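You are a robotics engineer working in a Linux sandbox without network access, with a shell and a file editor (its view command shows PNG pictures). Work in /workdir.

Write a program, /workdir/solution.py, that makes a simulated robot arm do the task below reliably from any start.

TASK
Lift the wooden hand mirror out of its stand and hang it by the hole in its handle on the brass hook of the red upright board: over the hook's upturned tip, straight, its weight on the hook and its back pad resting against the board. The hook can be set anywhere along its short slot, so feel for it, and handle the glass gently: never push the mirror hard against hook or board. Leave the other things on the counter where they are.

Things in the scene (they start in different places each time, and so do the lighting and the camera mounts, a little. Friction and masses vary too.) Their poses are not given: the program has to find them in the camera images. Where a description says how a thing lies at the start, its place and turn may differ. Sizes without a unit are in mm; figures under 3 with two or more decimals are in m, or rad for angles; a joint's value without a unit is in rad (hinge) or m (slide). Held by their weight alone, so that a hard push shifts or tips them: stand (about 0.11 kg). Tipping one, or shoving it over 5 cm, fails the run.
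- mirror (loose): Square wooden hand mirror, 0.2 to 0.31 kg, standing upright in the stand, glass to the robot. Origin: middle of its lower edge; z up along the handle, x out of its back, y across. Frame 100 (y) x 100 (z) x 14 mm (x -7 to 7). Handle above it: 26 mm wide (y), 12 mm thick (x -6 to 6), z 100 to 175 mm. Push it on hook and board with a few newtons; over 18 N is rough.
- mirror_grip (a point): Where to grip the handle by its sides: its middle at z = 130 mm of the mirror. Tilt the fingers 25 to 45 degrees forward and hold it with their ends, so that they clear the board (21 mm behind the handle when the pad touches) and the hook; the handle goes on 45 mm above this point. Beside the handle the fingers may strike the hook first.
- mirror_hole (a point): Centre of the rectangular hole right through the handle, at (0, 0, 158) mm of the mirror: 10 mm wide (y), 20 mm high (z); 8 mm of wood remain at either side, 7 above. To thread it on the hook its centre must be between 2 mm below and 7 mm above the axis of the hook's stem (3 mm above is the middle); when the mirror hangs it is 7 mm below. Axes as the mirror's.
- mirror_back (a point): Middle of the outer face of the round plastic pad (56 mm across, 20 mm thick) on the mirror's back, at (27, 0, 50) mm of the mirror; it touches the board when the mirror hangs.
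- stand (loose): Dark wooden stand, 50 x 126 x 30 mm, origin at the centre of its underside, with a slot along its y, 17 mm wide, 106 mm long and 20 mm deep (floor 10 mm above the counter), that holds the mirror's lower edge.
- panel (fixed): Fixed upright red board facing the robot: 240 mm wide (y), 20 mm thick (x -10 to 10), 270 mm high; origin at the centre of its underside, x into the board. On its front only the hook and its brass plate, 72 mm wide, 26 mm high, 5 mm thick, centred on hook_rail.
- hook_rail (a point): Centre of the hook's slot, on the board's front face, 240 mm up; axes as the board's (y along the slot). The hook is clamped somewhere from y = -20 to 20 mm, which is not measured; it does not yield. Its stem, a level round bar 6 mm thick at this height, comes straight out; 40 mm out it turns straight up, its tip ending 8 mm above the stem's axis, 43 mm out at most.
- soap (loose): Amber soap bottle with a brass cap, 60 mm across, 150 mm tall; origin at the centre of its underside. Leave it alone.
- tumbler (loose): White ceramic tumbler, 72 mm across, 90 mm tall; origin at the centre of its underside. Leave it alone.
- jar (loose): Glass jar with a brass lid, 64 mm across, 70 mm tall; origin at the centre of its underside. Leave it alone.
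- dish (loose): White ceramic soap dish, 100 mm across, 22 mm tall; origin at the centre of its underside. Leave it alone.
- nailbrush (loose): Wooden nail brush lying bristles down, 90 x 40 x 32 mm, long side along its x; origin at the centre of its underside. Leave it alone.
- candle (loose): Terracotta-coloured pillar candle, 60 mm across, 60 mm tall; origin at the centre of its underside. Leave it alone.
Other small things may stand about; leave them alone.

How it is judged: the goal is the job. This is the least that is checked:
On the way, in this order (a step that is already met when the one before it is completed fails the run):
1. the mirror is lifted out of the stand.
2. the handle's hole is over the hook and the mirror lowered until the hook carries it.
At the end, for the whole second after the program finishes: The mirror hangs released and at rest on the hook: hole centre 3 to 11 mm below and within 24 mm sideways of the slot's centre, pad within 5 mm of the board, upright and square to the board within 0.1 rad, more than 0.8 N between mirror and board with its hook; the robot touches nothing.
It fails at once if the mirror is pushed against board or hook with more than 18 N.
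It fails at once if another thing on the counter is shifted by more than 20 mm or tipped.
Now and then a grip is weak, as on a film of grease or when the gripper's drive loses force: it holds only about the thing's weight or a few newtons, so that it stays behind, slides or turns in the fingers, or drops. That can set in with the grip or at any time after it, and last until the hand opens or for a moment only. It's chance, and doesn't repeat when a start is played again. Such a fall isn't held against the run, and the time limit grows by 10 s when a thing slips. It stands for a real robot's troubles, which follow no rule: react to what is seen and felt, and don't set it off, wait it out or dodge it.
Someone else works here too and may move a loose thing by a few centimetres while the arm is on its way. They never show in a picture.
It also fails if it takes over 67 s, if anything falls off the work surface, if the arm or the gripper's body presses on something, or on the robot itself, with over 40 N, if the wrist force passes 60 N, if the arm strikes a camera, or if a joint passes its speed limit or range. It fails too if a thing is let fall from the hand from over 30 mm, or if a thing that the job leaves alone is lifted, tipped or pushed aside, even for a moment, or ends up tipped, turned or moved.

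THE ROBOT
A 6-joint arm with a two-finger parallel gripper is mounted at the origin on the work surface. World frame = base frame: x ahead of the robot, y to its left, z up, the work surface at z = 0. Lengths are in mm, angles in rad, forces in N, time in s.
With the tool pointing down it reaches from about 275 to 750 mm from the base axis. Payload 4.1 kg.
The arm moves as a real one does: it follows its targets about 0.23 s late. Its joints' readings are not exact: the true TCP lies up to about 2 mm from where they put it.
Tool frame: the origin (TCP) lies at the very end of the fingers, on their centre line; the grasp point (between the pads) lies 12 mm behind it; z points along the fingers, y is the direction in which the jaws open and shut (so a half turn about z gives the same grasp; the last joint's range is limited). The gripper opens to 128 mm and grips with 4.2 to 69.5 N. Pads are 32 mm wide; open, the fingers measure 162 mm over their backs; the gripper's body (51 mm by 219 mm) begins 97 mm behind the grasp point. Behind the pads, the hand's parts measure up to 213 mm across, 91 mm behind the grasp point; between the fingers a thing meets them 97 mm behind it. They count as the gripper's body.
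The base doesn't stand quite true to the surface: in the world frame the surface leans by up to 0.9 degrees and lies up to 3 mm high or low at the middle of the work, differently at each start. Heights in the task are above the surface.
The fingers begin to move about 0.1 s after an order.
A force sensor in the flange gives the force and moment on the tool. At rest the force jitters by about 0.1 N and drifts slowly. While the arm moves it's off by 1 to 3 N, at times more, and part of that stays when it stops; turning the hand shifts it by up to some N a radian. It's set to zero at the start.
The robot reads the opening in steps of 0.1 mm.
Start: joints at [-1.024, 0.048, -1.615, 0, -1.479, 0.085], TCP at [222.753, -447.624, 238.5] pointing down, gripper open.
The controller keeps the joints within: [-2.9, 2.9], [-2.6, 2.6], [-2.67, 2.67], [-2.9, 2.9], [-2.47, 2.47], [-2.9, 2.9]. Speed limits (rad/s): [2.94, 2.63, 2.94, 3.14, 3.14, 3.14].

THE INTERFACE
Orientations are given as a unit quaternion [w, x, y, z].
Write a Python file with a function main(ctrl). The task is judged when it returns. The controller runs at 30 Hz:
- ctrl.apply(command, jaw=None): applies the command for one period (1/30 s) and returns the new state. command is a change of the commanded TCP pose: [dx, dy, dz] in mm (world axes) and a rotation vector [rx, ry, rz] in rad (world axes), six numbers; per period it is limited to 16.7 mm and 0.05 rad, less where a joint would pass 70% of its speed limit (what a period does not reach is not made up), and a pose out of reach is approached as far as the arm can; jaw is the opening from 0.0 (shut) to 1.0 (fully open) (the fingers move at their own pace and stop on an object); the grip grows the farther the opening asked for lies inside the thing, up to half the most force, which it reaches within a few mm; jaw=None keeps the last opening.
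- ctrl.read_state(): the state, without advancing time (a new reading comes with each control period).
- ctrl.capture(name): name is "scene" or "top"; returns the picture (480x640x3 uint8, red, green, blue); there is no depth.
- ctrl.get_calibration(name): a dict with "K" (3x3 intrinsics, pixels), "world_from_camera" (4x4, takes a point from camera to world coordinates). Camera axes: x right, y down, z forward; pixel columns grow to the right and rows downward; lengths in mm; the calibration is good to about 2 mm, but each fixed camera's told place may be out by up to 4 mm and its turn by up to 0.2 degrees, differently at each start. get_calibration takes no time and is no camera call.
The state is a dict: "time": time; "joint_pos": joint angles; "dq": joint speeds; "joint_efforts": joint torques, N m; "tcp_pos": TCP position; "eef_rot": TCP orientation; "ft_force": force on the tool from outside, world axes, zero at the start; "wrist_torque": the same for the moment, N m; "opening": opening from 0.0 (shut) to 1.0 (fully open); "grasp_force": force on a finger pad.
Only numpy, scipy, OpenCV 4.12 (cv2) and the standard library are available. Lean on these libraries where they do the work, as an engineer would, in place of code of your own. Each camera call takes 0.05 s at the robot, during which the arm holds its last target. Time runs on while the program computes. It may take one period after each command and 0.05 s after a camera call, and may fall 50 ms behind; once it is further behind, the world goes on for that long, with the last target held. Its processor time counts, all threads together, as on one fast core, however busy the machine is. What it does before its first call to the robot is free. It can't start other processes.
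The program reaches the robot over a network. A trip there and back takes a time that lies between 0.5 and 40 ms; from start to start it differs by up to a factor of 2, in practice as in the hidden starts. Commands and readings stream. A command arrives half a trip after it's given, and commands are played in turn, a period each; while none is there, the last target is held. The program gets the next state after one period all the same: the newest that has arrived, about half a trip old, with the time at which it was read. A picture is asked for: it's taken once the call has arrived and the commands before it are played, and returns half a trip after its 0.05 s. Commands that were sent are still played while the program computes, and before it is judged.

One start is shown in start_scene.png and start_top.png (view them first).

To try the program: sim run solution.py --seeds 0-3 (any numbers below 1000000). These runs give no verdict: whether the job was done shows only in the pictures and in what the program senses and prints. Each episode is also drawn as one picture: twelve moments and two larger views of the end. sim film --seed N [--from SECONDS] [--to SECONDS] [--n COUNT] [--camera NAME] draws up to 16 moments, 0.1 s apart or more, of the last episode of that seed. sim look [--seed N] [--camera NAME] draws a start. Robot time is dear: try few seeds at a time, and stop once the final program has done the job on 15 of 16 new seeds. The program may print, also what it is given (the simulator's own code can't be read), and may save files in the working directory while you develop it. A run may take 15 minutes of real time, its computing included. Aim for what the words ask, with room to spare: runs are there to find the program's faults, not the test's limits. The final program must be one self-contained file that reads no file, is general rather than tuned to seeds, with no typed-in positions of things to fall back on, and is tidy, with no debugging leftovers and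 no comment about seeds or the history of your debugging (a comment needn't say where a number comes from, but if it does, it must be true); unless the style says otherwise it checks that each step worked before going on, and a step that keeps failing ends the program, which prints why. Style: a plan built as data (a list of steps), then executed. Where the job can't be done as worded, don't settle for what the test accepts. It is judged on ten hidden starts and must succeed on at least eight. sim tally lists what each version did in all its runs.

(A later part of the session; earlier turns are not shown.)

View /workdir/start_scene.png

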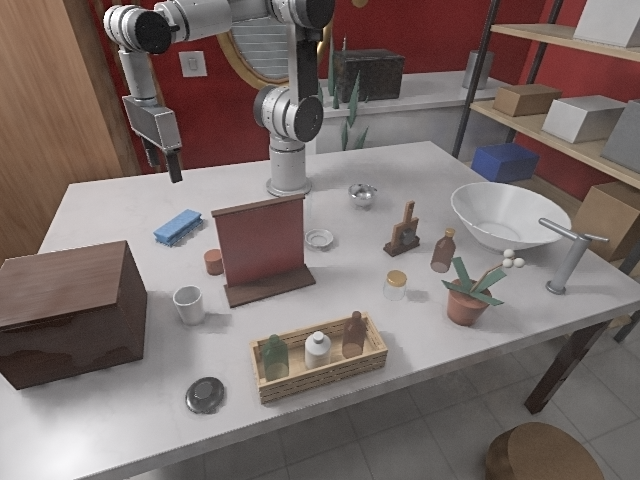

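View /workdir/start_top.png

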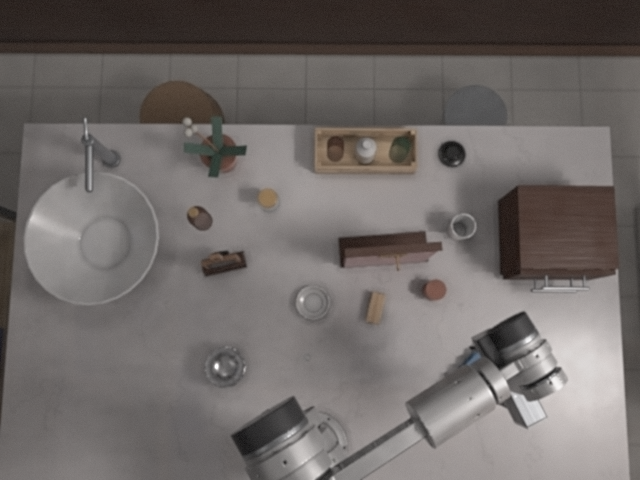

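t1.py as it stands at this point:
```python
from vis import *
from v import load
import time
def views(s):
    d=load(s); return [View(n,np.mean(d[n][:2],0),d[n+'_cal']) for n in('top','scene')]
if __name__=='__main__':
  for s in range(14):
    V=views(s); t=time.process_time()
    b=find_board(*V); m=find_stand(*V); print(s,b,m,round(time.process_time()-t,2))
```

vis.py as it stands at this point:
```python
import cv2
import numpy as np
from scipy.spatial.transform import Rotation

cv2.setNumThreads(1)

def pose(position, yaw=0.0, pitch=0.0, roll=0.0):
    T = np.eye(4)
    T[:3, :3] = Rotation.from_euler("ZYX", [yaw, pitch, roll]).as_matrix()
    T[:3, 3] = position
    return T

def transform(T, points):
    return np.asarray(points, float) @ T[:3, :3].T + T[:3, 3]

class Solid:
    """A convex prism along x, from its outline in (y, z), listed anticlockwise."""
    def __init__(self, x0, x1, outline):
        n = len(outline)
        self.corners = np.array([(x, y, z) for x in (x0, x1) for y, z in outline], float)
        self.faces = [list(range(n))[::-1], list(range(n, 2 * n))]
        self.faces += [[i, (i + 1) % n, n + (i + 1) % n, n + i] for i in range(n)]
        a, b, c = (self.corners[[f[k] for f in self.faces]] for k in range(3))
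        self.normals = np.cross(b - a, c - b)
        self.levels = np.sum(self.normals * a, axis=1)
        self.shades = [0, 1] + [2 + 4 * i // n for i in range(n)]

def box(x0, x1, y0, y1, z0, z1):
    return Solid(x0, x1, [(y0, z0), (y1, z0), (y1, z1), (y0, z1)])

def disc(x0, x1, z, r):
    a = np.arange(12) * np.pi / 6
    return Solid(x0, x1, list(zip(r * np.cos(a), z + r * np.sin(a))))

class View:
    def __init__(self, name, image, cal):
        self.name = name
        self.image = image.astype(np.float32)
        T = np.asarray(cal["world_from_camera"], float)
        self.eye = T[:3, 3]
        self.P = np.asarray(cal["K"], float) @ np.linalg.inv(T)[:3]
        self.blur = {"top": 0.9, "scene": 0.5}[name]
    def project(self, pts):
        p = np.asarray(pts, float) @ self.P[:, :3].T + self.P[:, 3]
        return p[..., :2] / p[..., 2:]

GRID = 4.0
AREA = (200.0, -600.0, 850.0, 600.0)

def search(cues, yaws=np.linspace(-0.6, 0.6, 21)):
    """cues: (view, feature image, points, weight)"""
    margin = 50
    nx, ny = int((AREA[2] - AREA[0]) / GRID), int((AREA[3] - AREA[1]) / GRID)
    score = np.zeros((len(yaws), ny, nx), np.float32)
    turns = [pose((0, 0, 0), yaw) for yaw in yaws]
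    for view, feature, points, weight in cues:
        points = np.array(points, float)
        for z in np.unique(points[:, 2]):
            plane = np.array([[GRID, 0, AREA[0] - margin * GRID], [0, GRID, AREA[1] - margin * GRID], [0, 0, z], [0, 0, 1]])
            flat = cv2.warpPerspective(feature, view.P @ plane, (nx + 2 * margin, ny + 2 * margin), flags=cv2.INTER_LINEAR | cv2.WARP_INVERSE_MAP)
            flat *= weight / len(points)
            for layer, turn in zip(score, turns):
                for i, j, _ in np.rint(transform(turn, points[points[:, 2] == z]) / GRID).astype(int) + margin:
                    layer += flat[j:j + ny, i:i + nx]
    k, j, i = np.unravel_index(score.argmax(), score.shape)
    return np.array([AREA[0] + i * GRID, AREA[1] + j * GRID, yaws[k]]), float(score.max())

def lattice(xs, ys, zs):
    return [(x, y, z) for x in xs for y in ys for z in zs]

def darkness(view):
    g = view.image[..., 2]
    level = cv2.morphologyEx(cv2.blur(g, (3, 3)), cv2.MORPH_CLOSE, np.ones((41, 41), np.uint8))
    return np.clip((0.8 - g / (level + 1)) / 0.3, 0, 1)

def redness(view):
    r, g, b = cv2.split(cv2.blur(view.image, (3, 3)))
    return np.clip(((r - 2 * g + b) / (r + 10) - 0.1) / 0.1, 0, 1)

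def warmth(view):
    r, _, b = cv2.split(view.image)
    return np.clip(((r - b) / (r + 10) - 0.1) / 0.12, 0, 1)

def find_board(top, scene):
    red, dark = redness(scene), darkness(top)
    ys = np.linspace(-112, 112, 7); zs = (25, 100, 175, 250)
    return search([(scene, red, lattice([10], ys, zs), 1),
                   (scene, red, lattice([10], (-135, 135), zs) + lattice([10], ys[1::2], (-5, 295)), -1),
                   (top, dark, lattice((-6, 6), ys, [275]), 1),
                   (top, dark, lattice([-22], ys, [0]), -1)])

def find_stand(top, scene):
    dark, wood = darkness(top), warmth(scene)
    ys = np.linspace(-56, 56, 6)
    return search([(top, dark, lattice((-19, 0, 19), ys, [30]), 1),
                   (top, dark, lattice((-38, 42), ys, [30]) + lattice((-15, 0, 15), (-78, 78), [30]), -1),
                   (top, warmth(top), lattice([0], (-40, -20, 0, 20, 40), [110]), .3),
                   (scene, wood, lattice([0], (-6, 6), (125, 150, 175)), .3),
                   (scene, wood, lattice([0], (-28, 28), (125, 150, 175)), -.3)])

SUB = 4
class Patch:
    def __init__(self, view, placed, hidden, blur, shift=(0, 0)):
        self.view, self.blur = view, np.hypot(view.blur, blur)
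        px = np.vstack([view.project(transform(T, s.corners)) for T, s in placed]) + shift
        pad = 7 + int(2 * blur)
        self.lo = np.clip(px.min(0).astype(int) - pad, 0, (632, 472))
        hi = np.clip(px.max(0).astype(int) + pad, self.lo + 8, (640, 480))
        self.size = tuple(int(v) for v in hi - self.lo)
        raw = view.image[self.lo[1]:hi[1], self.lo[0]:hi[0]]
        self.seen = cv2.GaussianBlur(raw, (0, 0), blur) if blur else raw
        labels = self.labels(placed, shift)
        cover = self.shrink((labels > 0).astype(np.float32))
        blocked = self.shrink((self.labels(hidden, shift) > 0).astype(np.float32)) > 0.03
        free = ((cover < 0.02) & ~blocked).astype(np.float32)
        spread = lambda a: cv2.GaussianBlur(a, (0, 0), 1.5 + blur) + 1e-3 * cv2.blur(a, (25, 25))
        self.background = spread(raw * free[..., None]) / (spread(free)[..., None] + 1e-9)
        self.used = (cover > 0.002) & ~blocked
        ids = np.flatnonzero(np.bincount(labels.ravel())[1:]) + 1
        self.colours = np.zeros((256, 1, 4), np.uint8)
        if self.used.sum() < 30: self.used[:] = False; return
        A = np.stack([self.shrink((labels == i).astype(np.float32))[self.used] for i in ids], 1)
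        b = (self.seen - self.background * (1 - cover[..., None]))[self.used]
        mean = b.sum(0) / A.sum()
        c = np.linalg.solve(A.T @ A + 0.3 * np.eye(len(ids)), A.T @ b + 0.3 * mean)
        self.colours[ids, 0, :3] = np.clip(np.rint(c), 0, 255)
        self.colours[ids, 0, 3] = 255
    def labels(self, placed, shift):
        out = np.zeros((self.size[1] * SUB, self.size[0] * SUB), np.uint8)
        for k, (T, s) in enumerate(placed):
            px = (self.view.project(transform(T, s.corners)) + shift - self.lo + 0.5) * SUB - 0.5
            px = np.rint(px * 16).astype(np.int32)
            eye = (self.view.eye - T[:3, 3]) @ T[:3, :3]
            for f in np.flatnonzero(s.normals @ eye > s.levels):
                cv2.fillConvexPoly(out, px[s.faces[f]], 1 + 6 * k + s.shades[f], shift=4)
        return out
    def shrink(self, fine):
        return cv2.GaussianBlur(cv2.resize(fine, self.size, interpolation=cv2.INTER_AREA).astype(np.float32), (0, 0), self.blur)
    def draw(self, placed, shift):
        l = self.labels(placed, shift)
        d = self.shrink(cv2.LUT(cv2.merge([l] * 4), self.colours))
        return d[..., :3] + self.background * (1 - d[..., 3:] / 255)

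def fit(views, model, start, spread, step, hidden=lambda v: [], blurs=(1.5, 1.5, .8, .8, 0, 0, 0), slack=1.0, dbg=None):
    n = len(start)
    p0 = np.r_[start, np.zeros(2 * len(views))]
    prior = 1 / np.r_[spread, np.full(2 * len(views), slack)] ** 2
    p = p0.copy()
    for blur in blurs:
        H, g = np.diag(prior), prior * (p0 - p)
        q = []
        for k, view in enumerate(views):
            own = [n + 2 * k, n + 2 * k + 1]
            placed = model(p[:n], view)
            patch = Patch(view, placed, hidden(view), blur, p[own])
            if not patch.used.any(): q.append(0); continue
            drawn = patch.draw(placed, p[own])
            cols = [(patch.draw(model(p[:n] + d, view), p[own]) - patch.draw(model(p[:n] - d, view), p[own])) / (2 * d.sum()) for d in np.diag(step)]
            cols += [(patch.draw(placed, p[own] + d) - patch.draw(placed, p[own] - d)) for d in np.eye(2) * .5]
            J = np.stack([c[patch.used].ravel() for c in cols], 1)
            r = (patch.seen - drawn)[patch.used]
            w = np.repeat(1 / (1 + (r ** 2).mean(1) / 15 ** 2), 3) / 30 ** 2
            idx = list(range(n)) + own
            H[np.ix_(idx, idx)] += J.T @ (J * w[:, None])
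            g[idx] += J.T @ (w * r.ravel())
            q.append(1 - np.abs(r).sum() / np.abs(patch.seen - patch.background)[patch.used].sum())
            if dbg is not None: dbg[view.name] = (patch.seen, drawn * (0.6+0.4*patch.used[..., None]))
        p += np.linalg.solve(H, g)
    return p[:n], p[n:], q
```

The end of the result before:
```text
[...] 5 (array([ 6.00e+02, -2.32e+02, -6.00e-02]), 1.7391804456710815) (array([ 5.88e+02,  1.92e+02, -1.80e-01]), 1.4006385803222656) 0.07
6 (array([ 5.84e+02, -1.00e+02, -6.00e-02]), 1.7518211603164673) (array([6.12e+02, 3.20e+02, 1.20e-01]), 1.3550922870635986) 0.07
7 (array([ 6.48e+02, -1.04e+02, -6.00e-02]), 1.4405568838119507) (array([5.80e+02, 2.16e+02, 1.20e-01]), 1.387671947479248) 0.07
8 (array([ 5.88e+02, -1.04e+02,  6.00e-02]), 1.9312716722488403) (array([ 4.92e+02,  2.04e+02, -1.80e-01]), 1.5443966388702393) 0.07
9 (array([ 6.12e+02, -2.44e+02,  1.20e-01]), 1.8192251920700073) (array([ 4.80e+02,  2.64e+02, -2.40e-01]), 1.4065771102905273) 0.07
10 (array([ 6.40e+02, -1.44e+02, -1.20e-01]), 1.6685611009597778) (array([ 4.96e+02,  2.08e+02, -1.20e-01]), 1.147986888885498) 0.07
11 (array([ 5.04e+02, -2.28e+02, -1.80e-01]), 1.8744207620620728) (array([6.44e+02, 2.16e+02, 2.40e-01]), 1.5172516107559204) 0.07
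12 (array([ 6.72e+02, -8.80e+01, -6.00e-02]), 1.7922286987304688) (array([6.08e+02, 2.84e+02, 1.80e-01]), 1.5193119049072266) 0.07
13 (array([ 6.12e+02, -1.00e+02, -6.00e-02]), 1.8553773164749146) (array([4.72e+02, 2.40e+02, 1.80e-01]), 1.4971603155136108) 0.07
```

```bash
cd /workdir; cat > t2.py <<'E'
from t1 import *
np.set_printoptions(precision=2,suppress=True,linewidth=200)
def bm(p,view):
    T=pose(p[:3],p[3]); cx0,cx1,cy,cz0,cz1,fx0,fx1,fy,fz=p[4:]
    parts=[box(fx0,fx1,-fy,fy,0,fz),box(-10,10,-120,120,0 if view.name=='top' else fz,270)]
    if view.name=='top': parts.append(box(-15,-10,-36,36,227,253))
    parts.append(box(cx0,cx1,-cy,cy,cz0,cz1))
    return [(T,s) for s in parts]
R=[];ims=[]
for s in range(14):
    V=views(s); b,_=find_board(*V); dbg={}
    p,sh,q=fit(V,bm,np.r_[b[0],b[1],0,b[2],-14,14,126,270,280,-10,75,126,12],np.r_[20,20,3,.2,[5]*9],np.r_[1.5,1.5,1.5,.015,[1.5]*9],dbg=dbg,blurs=(3,2,1.5,1.5,.8,.8,0,0,0,0))
    print(s,p,sh,np.array(q)); R.append(p[4:])
    ims.append(np.hstack([cv2.resize(x,(380,220),interpolation=cv2.INTER_CUBIC) for n in dbg for x in dbg[n]]))
print(np.median(R,0))
cv2.imwrite('pics/a.png',np.clip(np.vstack(ims[:5])*1.3,0,255).astype('u1')[...,::-1])
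E
python3 t2.py
```

View /workdir/pics/a.png

```text
0 [ 527.03 -213.97   -5.7    -0.14   -7.72   15.33  125.11  268.87  275.63   -6.2    81.74  129.09   22.38] [-2.26 -5.83  1.8  -0.2 ] [0.91 0.91]
1 [ 623.6  -140.11   -8.12    0.13   -6.51   11.13  124.23  274.6   276.95  -12.74   77.18  129.63   10.47] [ 0.06 -3.78 -2.06  3.88] [0.9 0.8]
2 [ 547.03 -262.12   -8.93   -0.11  -15.02    8.5   122.48  274.61  282.8   -13.78   80.56  131.9     7.69] [ 1.09 -6.46  0.55  1.01] [0.9  0.89]
3 [518.62 -92.15  -1.68   0.03  -2.63  11.7  123.6  256.01 277.43  -2.79  88.09 131.15   5.73] [ 0.91  1.66 -0.61 -1.45] [0.92 0.9 ]
4 [665.54 -61.13  -8.32  -0.12 -10.66  10.62 124.81 267.26 273.54 -14.14  78.36 131.12   8.74] [ 2.67 -3.82 -0.61 -0.3 ] [0.88 0.86]
5 [ 583.4  -234.8    -8.8    -0.06   -2.63   10.93  124.37  273.98  282.78   -5.95   84.09  130.35    9.07] [-2.12 -2.73  2.21  0.07] [0.92 0.85]
6 [574.2  -98.56  -1.43  -0.03  -8.51  11.63 124.76 272.4  271.41 -11.72  79.   130.36  10.25] [ 0.28 -2.56  1.11  0.85] [0.88 0.91]
7 [ 654.02 -106.24    6.66   -0.07   -5.52    7.71  123.63  249.77  272.42  -11.22   89.68  129.8     6.71] [-0.78 -1.98  1.5  -2.26] [0.81 0.92]
8 [584.54 -99.62 -13.31   0.08  -7.6    9.07 124.3  262.57 284.44 -11.1   80.1  130.35  10.02] [ 1.7  -1.02 -1.3  -1.25] [0.9  0.88]
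9 [ 602.78 -235.05   -6.58    0.08  -10.1    10.76  125.48  273.63  276.22  -11.93   75.8   128.     28.09] [ 3.62 -3.82 -4.08  1.96] [0.92 0.87]
10 [ 627.66 -142.89   -8.95   -0.11   -5.73   12.26  123.91  273.    276.36  -12.65   79.41  130.42   10.18] [ 1.3  -4.12  0.99  1.34] [0.91 0.88]
11 [ 485.9  -220.07   -7.99   -0.14   -7.99    9.1   123.72  271.61  275.41  -11.1    80.27  130.94   10.93] [ 2.49 -4.11 -2.12  2.42] [0.88 0.87]
12 [666.44 -81.51  -2.53  -0.1  -13.27  15.5  122.49 265.91 288.58 -16.54  83.69 131.57   4.04] [-0.05 -1.93 -0.6   1.59] [0.87 0.87]
13 [597.58 -93.34  -3.73  -0.07  -2.6   14.06 124.44 271.09 273.99  -9.81  81.23 131.41   8.  ] [ 1.95 -4.28 -1.31  1.33] [0.94 0.89]
[ -7.66  11.03 124.26 271.35 276.29 -11.47  80.41 130.39   9.55]
```

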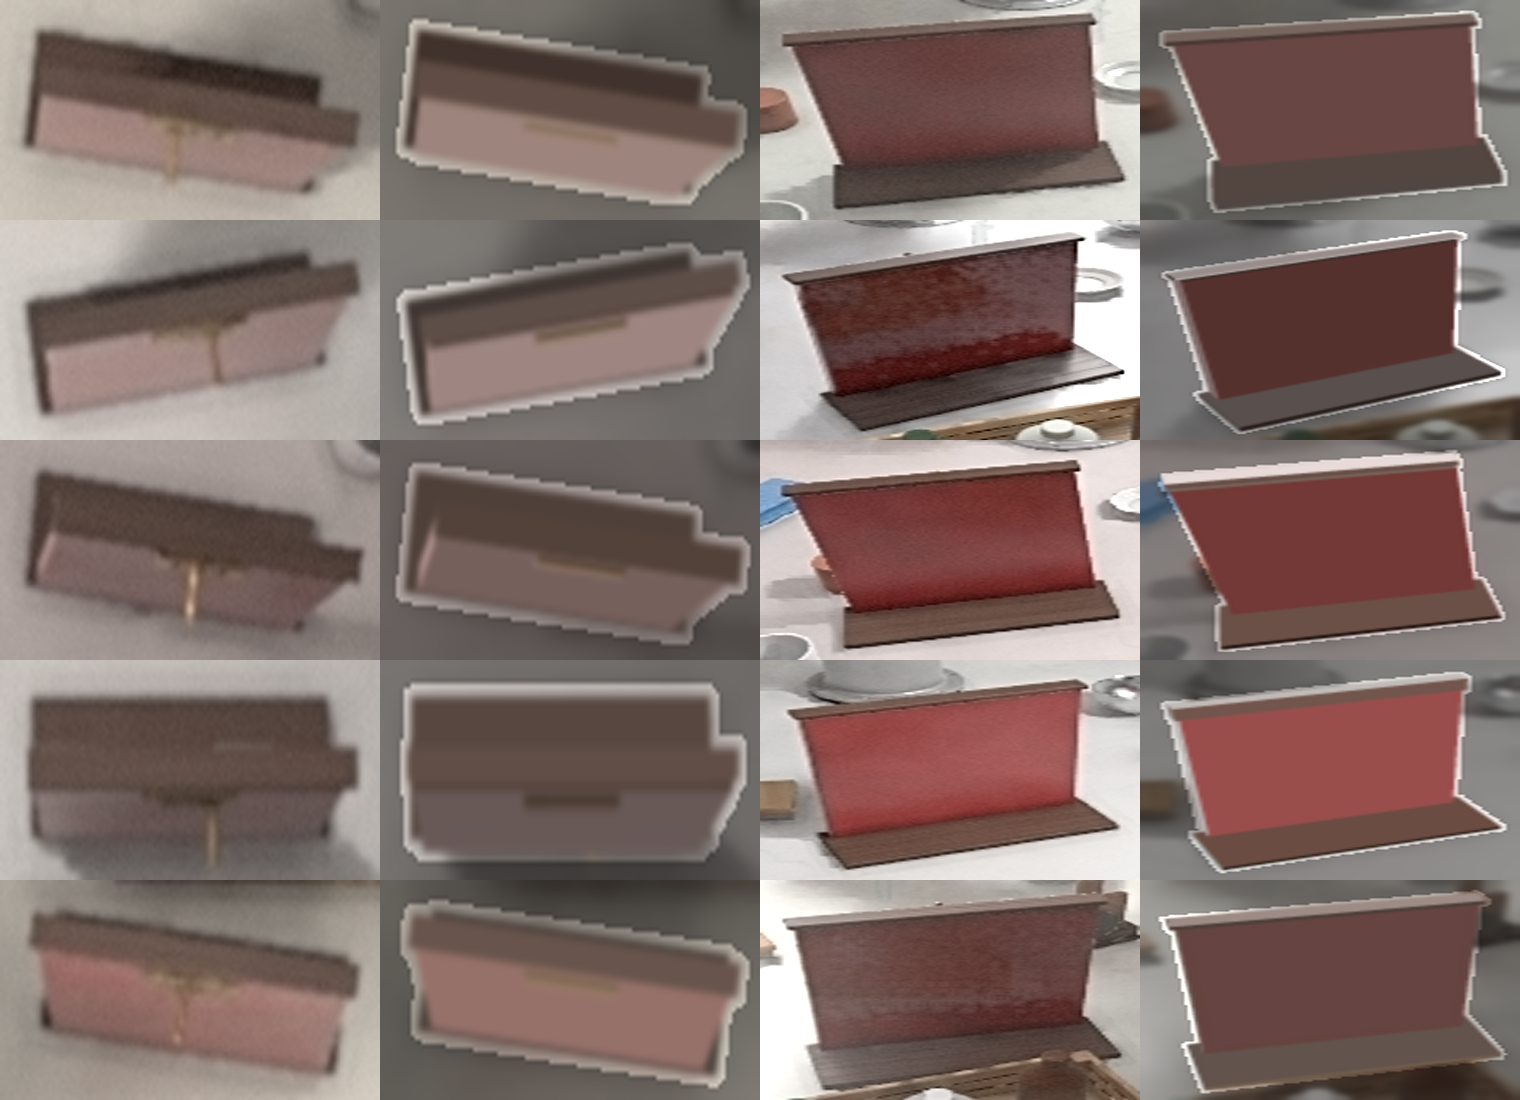

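```bash
cd /workdir; python3 - <<'E'
s=open('vis.py').read()
s=s.replace("""        mean = b.sum(0) / A.sum()
        c = np.linalg.solve(A.T @ A + 0.3 * np.eye(len(ids)), A.T @ b + 0.3 * mean)
""","""        part = (ids - 1) // 6
        same = (part[:, None] == part) * A.sum(0) + 1e-6
        apart = np.eye(len(ids)) - same / same.sum(1, keepdims=True)
        tie = apart.T @ (apart * (1 + (0.03 + 0.3 * blur) * A.sum(0))[:, None])
        c = np.linalg.solve(A.T @ A + tie + 0.3 * np.eye(len(ids)), A.T @ b + 0.3 * b.sum(0) / A.sum())
""")
s=s.replace("/ 30 ** 2","/ (2.0 * len(r))")
open('vis.py','w').write(s)
s=open('t2.py').read()
s=s.replace("    p,sh,q=fit(V,bm,np.r_[b[0],b[1],0,b[2],-14,14,126,270,280,-10,75,126,12],","    p,sh,q=fit(V,bm,np.r_[b[0],b[1],0,b[2],-12,12,125,270,278,-10,80,130,12],np.r_[20,20,3,.2,[.01]*9],np.r_[1.5,1.5,1.5,.015,[1.5]*9],blurs=(3,2,1.5,1.5,.8,.8));p[2]=0\n    p,sh,q=fit(V,bm,p,").replace("blurs=(3,2,1.5,1.5,.8,.8,0,0,0,0)","blurs=(.8,.8,0,0,0,0,0,0,0)")
open('t2.py','w').write(s)
E
python3 t2.py
```

View /workdir/pics/a.png

```text
0 [ 539.7  -208.89    1.23   -0.15   -9.41   13.65  125.32  266.4   272.     -7.19   83.17  129.75    8.89] [-0.37 -1.45 -0.63 -0.99] [0.91 0.89]
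1 [ 633.62 -143.8    -3.56    0.13  -11.22    7.41  122.62  270.    280.07  -12.01   77.86  129.54    9.27] [-1.08 -0.15 -1.2   1.31] [0.9  0.76]
2 [ 561.01 -262.9    -0.22   -0.12  -12.57    8.01  122.86  265.46  279.15  -11.96   80.23  131.13    9.41] [ 0.41 -1.28 -0.15 -0.2 ] [0.91 0.87]
3 [516.51 -93.37  -0.79   0.02 -10.41   9.57 123.25 264.18 279.44  -6.34  84.27 130.7   10.12] [ 0.45 -0.03  0.09  0.2 ] [0.92 0.89]
4 [673.26 -65.37  -1.39  -0.13 -12.22   9.3  124.38 271.88 272.82 -12.67  77.18 129.74  10.65] [ 1.18 -0.84  0.27 -0.12] [0.89 0.85]
5 [ 592.44 -229.01   -2.25   -0.06  -10.68    9.68  124.61  266.86  281.3    -7.8    82.2   129.75    9.4 ] [-0.35  0.15 -0.39  0.4 ] [0.93 0.84]
6 [579.24 -97.28  -0.75  -0.03 -10.29  10.95 124.55 271.47 270.88 -11.71  78.52 129.58  10.94] [ 0.7  -0.86  0.29  0.08] [0.89 0.91]
7 [ 653.84 -102.52   -0.65   -0.08   -9.74   11.24  124.18  263.92  271.05   -9.27   80.86  130.06   17.69] [ 0.09 -0.62  0.37 -0.58] [0.87 0.92]
8 [ 587.75 -102.66   -3.16    0.08  -11.06    8.13  123.34  267.93  281.82  -11.25   78.56  129.27   10.69] [ 0.44  0.21 -0.21  0.58] [0.91 0.87]
9 [ 608.35 -245.07    0.55    0.08   -9.93    9.88  122.98  267.51  281.44  -11.09   79.04  129.07   10.27] [ 0.46 -1.5  -0.52 -0.26] [0.93 0.84]
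10 [ 636.31 -144.06   -2.64   -0.11   -9.86    9.27  123.21  268.81  282.26  -11.71   79.79  129.84   11.25] [ 0.67 -0.75  0.28  0.27] [0.91 0.85]
11 [ 493.38 -225.33   -3.17   -0.14  -11.6     8.39  121.83  269.07  280.32  -10.76   81.89  129.87    9.06] [ 0.52 -1.07 -0.59  0.7 ] [0.88 0.84]
12 [673.07 -82.18  -2.2   -0.1  -12.28   5.98 123.52 263.65 281.77 -12.5   83.12 131.02   4.62] [ 0.16 -1.48 -0.75  0.07] [0.9  0.86]
13 [604.53 -97.52   0.42  -0.07  -8.79  12.47 123.3  267.14 281.44  -8.37  81.71 130.27   7.99] [ 0.36 -1.58 -0.68  0.09] [0.94 0.87]
[-10.54   9.44 123.32 267.32 280.19 -11.17  80.54 129.8    9.76]
```

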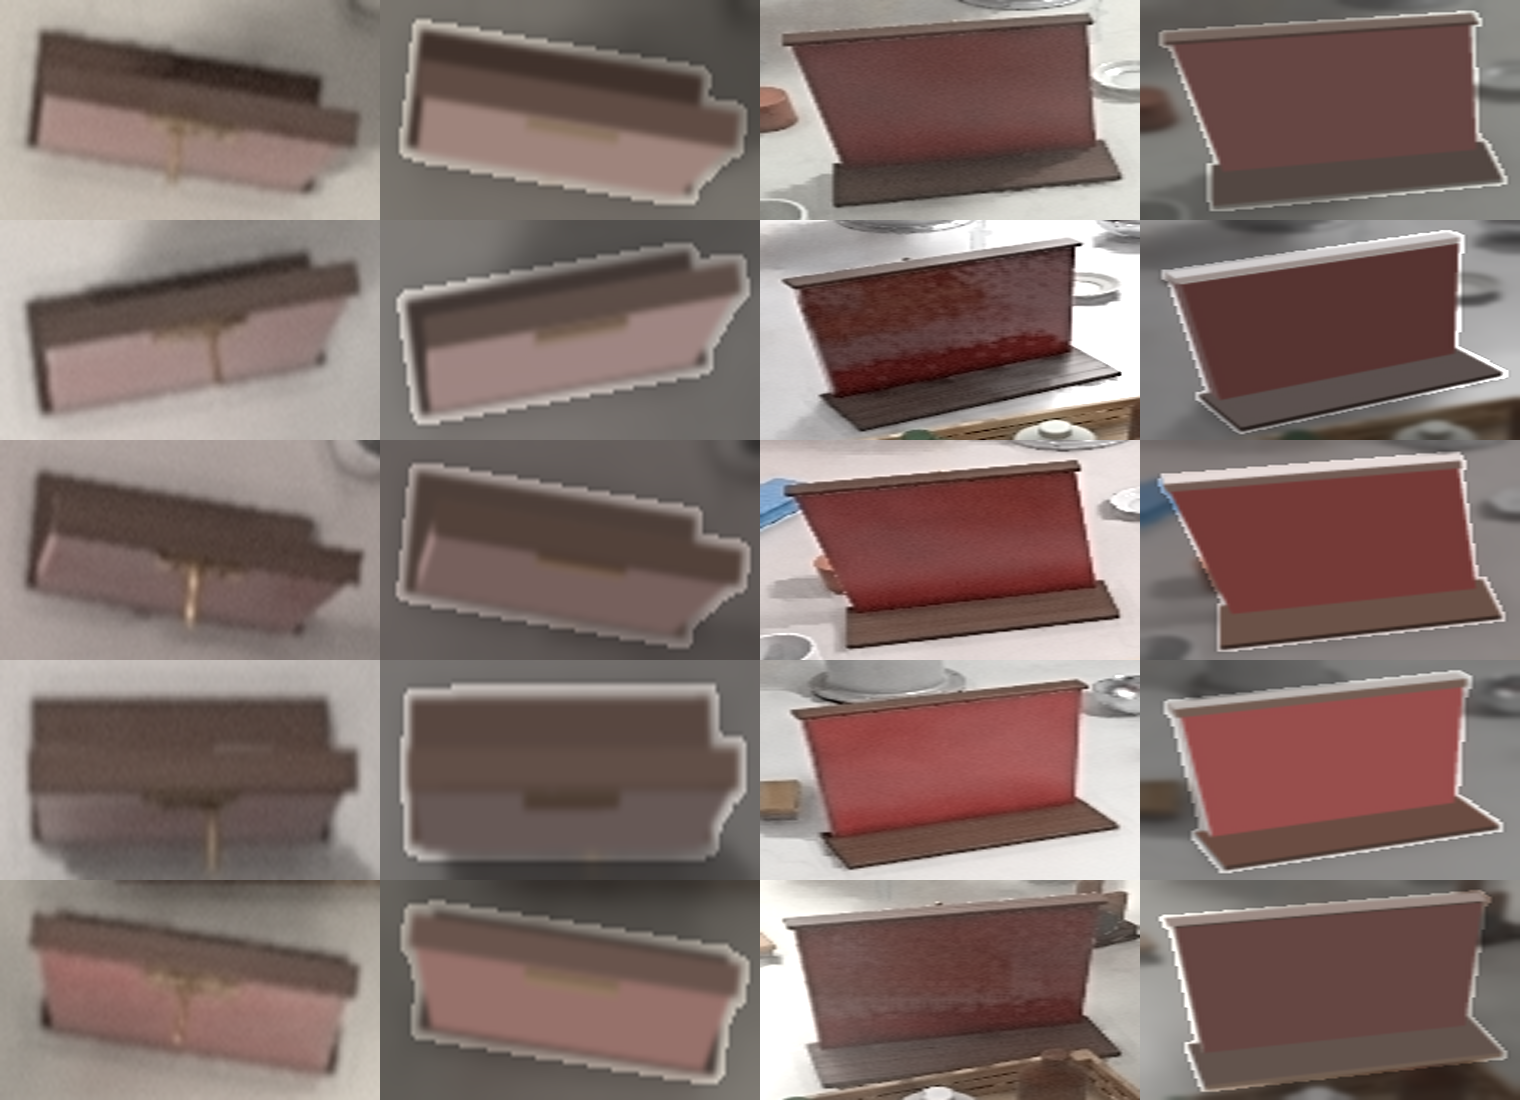

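```bash
cd /workdir; sed -i 's/-12,12,125,270,278,-10,80,130,12/-11,14,125,263,270,-10,80,130,12/; s/else fz,270)/else fz,cz0)/' t2.py; python3 t2.py
```

View /workdir/pics/a.png

```text
0 [ 539.42 -208.61    2.09   -0.15   -9.17   13.79  125.36  263.    270.75   -6.89   82.39  129.38   13.03] [-0.38 -1.49 -0.74 -1.06] [0.91 0.9 ]
1 [ 633.21 -143.49   -3.73    0.13  -11.44   10.41  124.55  270.38  269.73  -11.98   77.87  129.49    9.37] [-1.   -0.27 -1.19  1.39] [0.9  0.78]
2 [ 560.65 -262.43   -1.06   -0.12  -11.39   10.89  125.12  259.5   266.65  -12.01   80.27  131.05    9.26] [ 0.58 -1.44 -0.25 -0.29] [0.91 0.89]
3 [516.16 -93.31  -1.22   0.03 -10.62  12.44 124.27 260.62 266.57 -10.5   84.28 130.87   9.49] [ 0.51 -0.21  0.14  0.15] [0.92 0.91]
4 [673.21 -65.13  -0.03  -0.13 -10.97   9.76 124.31 263.52 270.76 -12.83  77.41 129.76   8.96] [ 1.25 -0.85  0.14 -0.33] [0.89 0.85]
5 [ 590.58 -229.13   -2.37   -0.06   -9.84   13.06  125.93  261.65  268.26   -7.56   82.43  129.92    9.23] [-0.33 -0.41 -0.31  0.78] [0.92 0.86]
6 [579.7  -97.49   0.04  -0.03  -9.76  11.2  124.48 262.77 270.19 -11.66  78.76 129.56  10.54] [ 0.61 -0.66  0.28  0.04] [0.89 0.91]
7 [ 653.48 -102.36    0.84   -0.08   -8.35   11.94  124.02  260.88  270.06   -7.77   82.42  130.21   15.21] [ 0.13 -0.36  0.35 -0.61] [0.87 0.92]
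8 [ 587.33 -103.02   -2.67    0.08   -9.89   10.29  124.54  260.95  269.96  -11.23   78.55  129.25   10.68] [ 0.35  0.1  -0.01  0.77] [0.91 0.89]
9 [ 608.01 -244.65    0.68    0.08   -9.65   12.97  123.78  261.94  269.12  -11.21   78.83  129.13    9.79] [ 0.62 -1.68 -0.47 -0.09] [0.93 0.86]
10 [ 635.67 -143.87   -2.5    -0.11   -9.05   12.6   124.21  263.69  270.06  -11.52   80.15  129.86   10.93] [ 0.79 -0.83  0.34  0.34] [0.91 0.87]
11 [ 492.84 -225.63   -2.96   -0.14   -9.92   10.29  123.53  260.48  269.25  -10.69   82.13  129.95    8.82] [ 0.45 -1.17 -0.47  0.77] [0.88 0.87]
12 [673.98 -82.39  -2.17  -0.1  -12.58   9.22 124.38 260.23 267.65 -12.82  81.96 130.92   4.97] [ 0.2  -1.51 -0.72  0.07] [0.9  0.87]
13 [603.94 -97.26  -0.28  -0.07  -7.93  15.01 124.16 262.38 268.08  -8.28  81.76 130.38   8.  ] [ 0.49 -1.79 -0.7   0.08] [0.94 0.89]
[ -9.86  11.57 124.35 261.8  269.49 -11.22  81.02 129.89   9.43]
```

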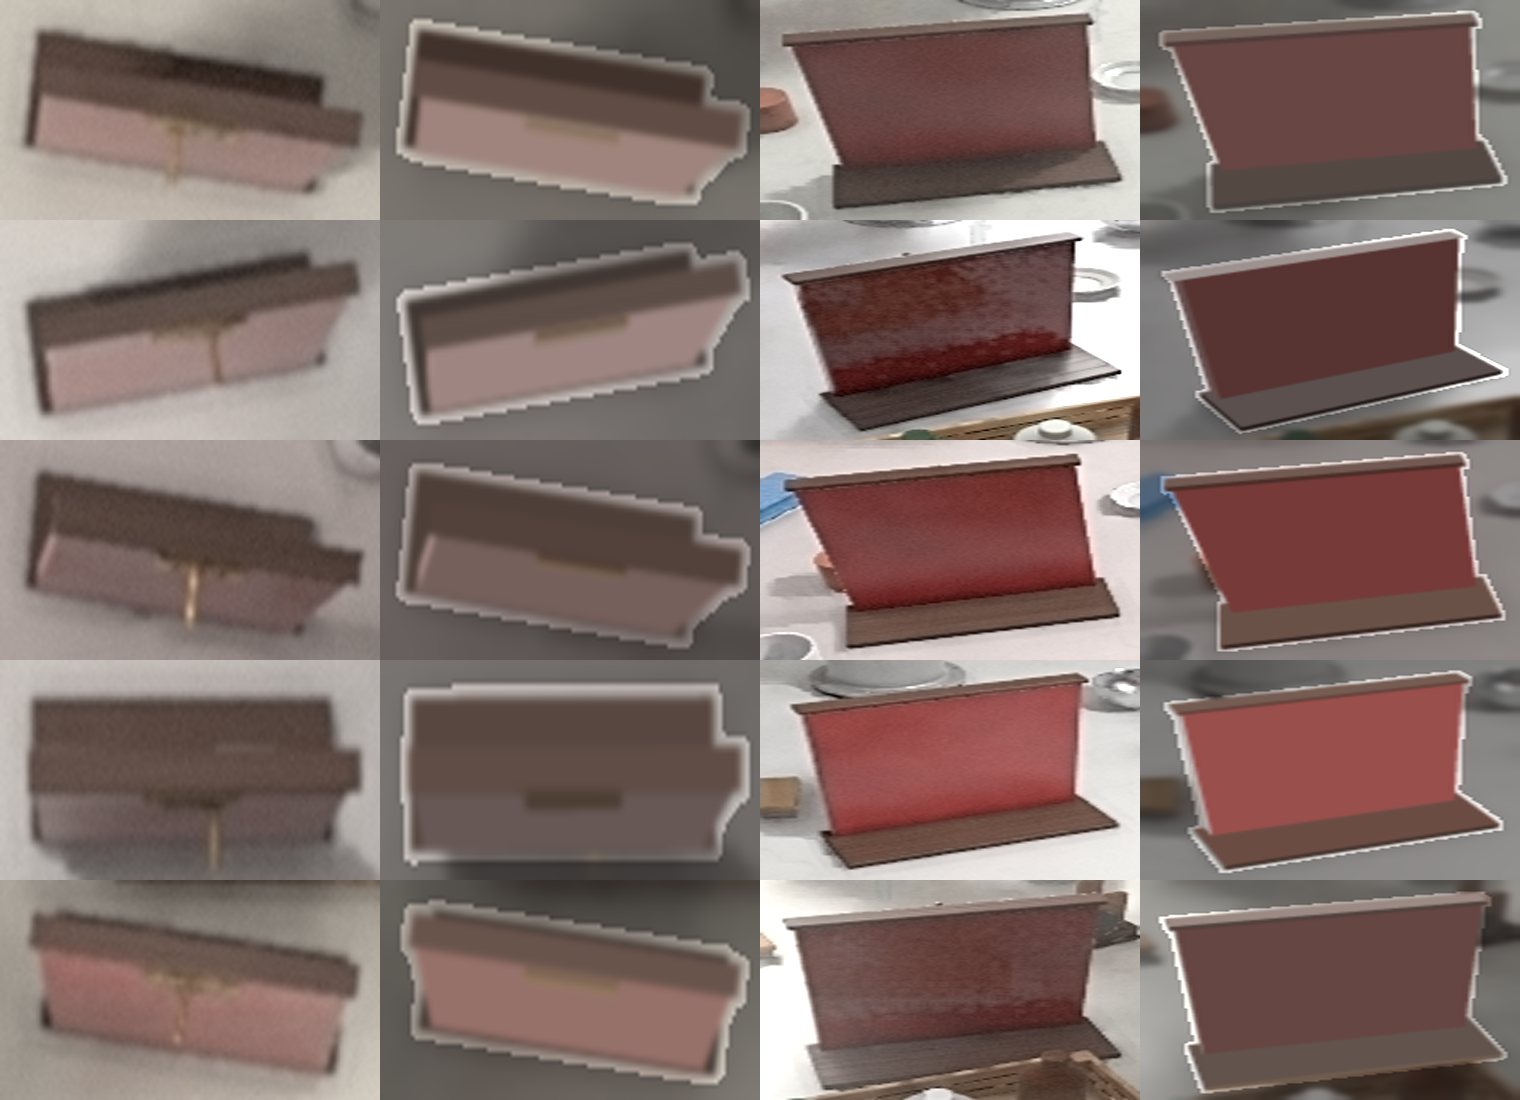

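```bash
cd /workdir; cat >> vis.py <<'E'

FOOT = box(-10, 80, -130, 130, 0, 10)
PANEL = box(-10, 10, -120, 120, 10, 262)
PANEL_FRONT = box(-10, 10, -120, 120, 0, 262)
PLATE = box(-15, -10, -36, 36, 227, 253)
CAP = box(-10, 12, -125, 125, 262, 270)
STAND = box(-25, 25, -63, 63, -10, 20)
FRAME = box(-7, 7, -50, 50, 0, 100)
FRAME_IN_STAND = box(-7, 7, -50, 50, 20, 100)
GLASS = box(-7.1, -7, -42, 42, 20, 92)
PAD = disc(7, 27, 50, 28.5)
HANDLE = box(-6, 6, -13, 13, 100, 175)

def board_parts(T, view):
    front = (view.eye - T[:3, 3]) @ T[:3, 0] < 0
    return [(T, s) for s in ((FOOT, PANEL_FRONT, PLATE, CAP) if front else (FOOT, PANEL, CAP))]

def mirror_parts(T, view, in_stand):
    front = (view.eye - T[:3, 3]) @ T[:3, 0] < 0
    frame = FRAME_IN_STAND if in_stand else FRAME
    return [(T, s) for s in [STAND] * in_stand + ([PAD, frame, GLASS] if front else [frame, PAD]) + [HANDLE]]

def find_hook(top, T, shift):
    ys = np.arange(-36, 36.1, 0.5)
    pts = np.array(lattice(np.arange(-50, -23, 2.0), ys, [242])).reshape(-1, len(ys), 3)
    px = (top.project(transform(T, pts)) + shift).astype(np.float32)
    strip = cv2.remap(top.image, px, None, cv2.INTER_CUBIC).mean(0)
    yellow = strip @ [0, 1, -1]
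    ridge = yellow[14:-14] - (yellow[:-28] + yellow[28:]) / 2
    ridge = np.convolve(ridge, np.ones(7)/7, 'same')
    k = ridge.argmax()
    return ys[14 + k], ridge[k], ridge[np.abs(np.arange(len(ridge)) - k) > 14].max()
E
cat > t3.py <<'E'
from t1 import *
np.set_printoptions(precision=3,suppress=True,linewidth=200)
rng=np.random.default_rng(0);ims=[]
for s in range(14):
    V=views(s); b,_=find_board(*V); m,_=find_stand(*V)
    B=[];M=[]
    for k in range(4):
        e=rng.normal(size=4)*[3,3,0,.03]*(k<3)
        t=time.process_time()
        p,sh,q=fit(V,lambda p,v:board_parts(pose(p[:3],p[3]),v),np.r_[b[:2],0,b[2]]+e,[20,20,2.5,.2],[1.5,1.5,1.5,.015],blurs=(2.5,1.5,1.5,.8,.8,0,0,0)); B.append(p); T=pose(p[:3],p[3])
        t1=time.process_time();dbg={}
        pm,shm,qm=fit(V,lambda p,v:mirror_parts(pose(p[:3],p[3]),v,True),np.r_[m[:2],10,m[2]]+e,[20,20,2.5,.3],[1.5,1.5,1.5,.03],hidden=lambda v:board_parts(T,v),dbg=dbg,blurs=(1.5,1.5,.8,.8,0,0,0,0)); M.append(pm)
        t2=time.process_time()
    print(s,'B',p,np.ptp(B,axis=0),sh,np.array(find_hook(V[0],T,sh[:2])),round(t1-t,2))
    print('  M',pm,np.ptp(M,axis=0),shm,np.array(qm),m,round(t2-t1,2))
    ims.append(np.hstack([cv2.resize(x,(190,190),interpolation=cv2.INTER_CUBIC) for n in dbg for x in dbg[n]]))
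cv2.imwrite('pics/a.png',np.clip(np.hstack([np.vstack(ims[:7]),np.vstack(ims[7:])])*1.3,0,255).astype('u1')[...,::-1])
E
python3 t3.py
```

View /workdir/pics/a.png

```text
0 B [ 541.053 -209.099    2.668   -0.149] [0.303 0.274 0.35  0.   ] [-0.281 -1.711 -0.62  -0.936] [11.5    4.048  0.181] 0.3
  M [527.962 313.772  10.725   0.039] [0.524 2.559 1.09  0.005] [ 0.255 -1.368  0.135 -1.376] [0.864 0.742] [532.   308.     0.18] 0.13
1 B [ 631.389 -144.157   -4.479    0.135] [1.124 0.711 0.471 0.002] [-1.043 -0.236 -1.552  1.479] [-7.     2.693  0.057] 0.37
  M [596.186 252.86    6.566   0.04 ] [1.817 1.107 1.487 0.001] [-0.26  -0.751 -0.708  2.168] [0.88  0.739] [600.   248.    -0.06] 0.14
2 B [ 559.043 -262.332   -2.512   -0.122] [0.371 0.739 0.286 0.001] [ 0.425 -1.934 -0.093  0.143] [3.5   6.027 0.116] 0.34
  M [587.965 138.659   9.194  -0.119] [0.908 1.531 0.976 0.005] [-0.236 -1.452  0.185 -0.423] [0.871 0.837] [588.   132.    -0.18] 0.14
3 B [518.259 -93.551  -1.119   0.026] [1.143 0.398 0.482 0.002] [ 0.365 -0.75   0.185  0.709] [-15.5     4.162   0.202] 0.29
  M [500.286 267.422   7.865   0.151] [1.449 0.314 1.336 0.003] [ 0.979 -0.171  0.163  0.636] [0.852 0.821] [500.   264.     0.18] 0.14
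4 B [671.575 -64.8     0.219  -0.126] [0.526 0.086 0.164 0.   ] [ 1.18  -0.342  0.252 -0.419] [5.    3.329 0.133] 0.36
  M [476.753 162.995   9.354   0.205] [0.754 1.296 1.286 0.003] [ 1.225 -0.952 -0.055 -0.59 ] [0.873 0.857] [480.   160.     0.18] 0.14
5 B [ 593.019 -229.337   -2.781   -0.062] [0.119 0.186 0.163 0.   ] [-0.352 -0.198 -0.295  0.791] [-18.5     3.642   0.156] 0.33
  M [585.948 199.308   8.227  -0.227] [0.441 1.367 0.923 0.001] [-0.334 -0.635  0.228  0.144] [0.882 0.725] [588.   192.    -0.18] 0.14
6 B [578.551 -96.275  -0.72   -0.03 ] [0.214 1.057 0.248 0.001] [ 1.005 -0.703  0.151 -0.11 ] [18.5    2.258  0.122] 0.31
  M [609.545 323.181   7.765   0.111] [0.5   0.58  0.169 0.002] [ 1.192 -0.705  0.923  0.106] [0.878 0.863] [612.   320.     0.12] 0.14
7 B [ 654.742 -102.633    0.376   -0.073] [0.422 0.123 0.127 0.   ] [ 0.102 -1.005  0.515 -0.644] [-9.     4.365  0.093] 0.33
  M [581.221 217.601  10.061   0.171] [0.352 0.322 0.284 0.002] [ 0.612 -0.177  0.805 -1.014] [0.879 0.776] [580.   216.     0.12] 0.14
8 B [ 585.6   -101.639   -3.935    0.083] [0.336 0.327 0.225 0.   ] [ 0.843 -0.103 -0.311  0.776] [13.5    1.803  0.06 ] 0.33
  M [486.649 204.728   4.807  -0.201] [1.756 1.889 0.733 0.001] [ 0.342 -0.599  0.59   0.839] [0.906 0.831] [492.   204.    -0.18] 0.14
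9 B [ 608.232 -244.474   -1.387    0.083] [0.692 0.49  0.656 0.   ] [ 0.9   -1.385 -0.834 -0.421] [10.5    3.453  0.207] 0.39
  M [478.726 270.018   8.154  -0.236] [1.295 0.989 1.381 0.001] [ 0.69  -2.216 -0.035  0.03 ] [0.87  0.824] [480.   264.    -0.24] 0.14
10 B [ 635.906 -144.239   -1.872   -0.107] [0.686 0.076 0.322 0.001] [ 0.645 -0.716  0.328  0.6  ] [0.    4.319 0.022] 0.33
  M [490.281 213.572   8.594  -0.039] [1.158 1.135 0.814 0.006] [ 0.174 -0.156  0.735  0.082] [0.88  0.858] [496.   208.    -0.12] 0.13
11 B [ 493.983 -225.001   -1.783   -0.136] [0.34  0.718 0.305 0.001] [ 0.559 -0.975 -0.55   1.329] [-13.5     2.646   0.147] 0.33
  M [642.762 215.307   6.08    0.245] [1.547 1.776 1.508 0.005] [ 0.446 -0.629  0.131  1.73 ] [0.877 0.847] [644.   216.     0.24] 0.15
12 B [670.786 -82.481  -2.561  -0.097] [0.421 0.198 0.753 0.002] [ 0.128 -2.558 -0.69   0.903] [-7.     7.659  0.091] 0.33
  M [605.008 285.733   4.878   0.212] [0.991 2.516 2.153 0.001] [-0.16  -0.867 -0.419  0.927] [0.874 0.774] [608.   284.     0.18] 0.14
13 B [606.18  -97.713  -2.387  -0.07 ] [0.27  0.36  0.268 0.001] [ 0.348 -1.608 -0.679 -0.135] [-16.5     4.721   0.094] 0.31
  M [464.544 246.733   8.569   0.215] [0.802 2.149 1.204 0.007] [ 0.129 -1.57  -0.212  0.072] [0.894 0.819] [472.   240.     0.18] 0.14
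```

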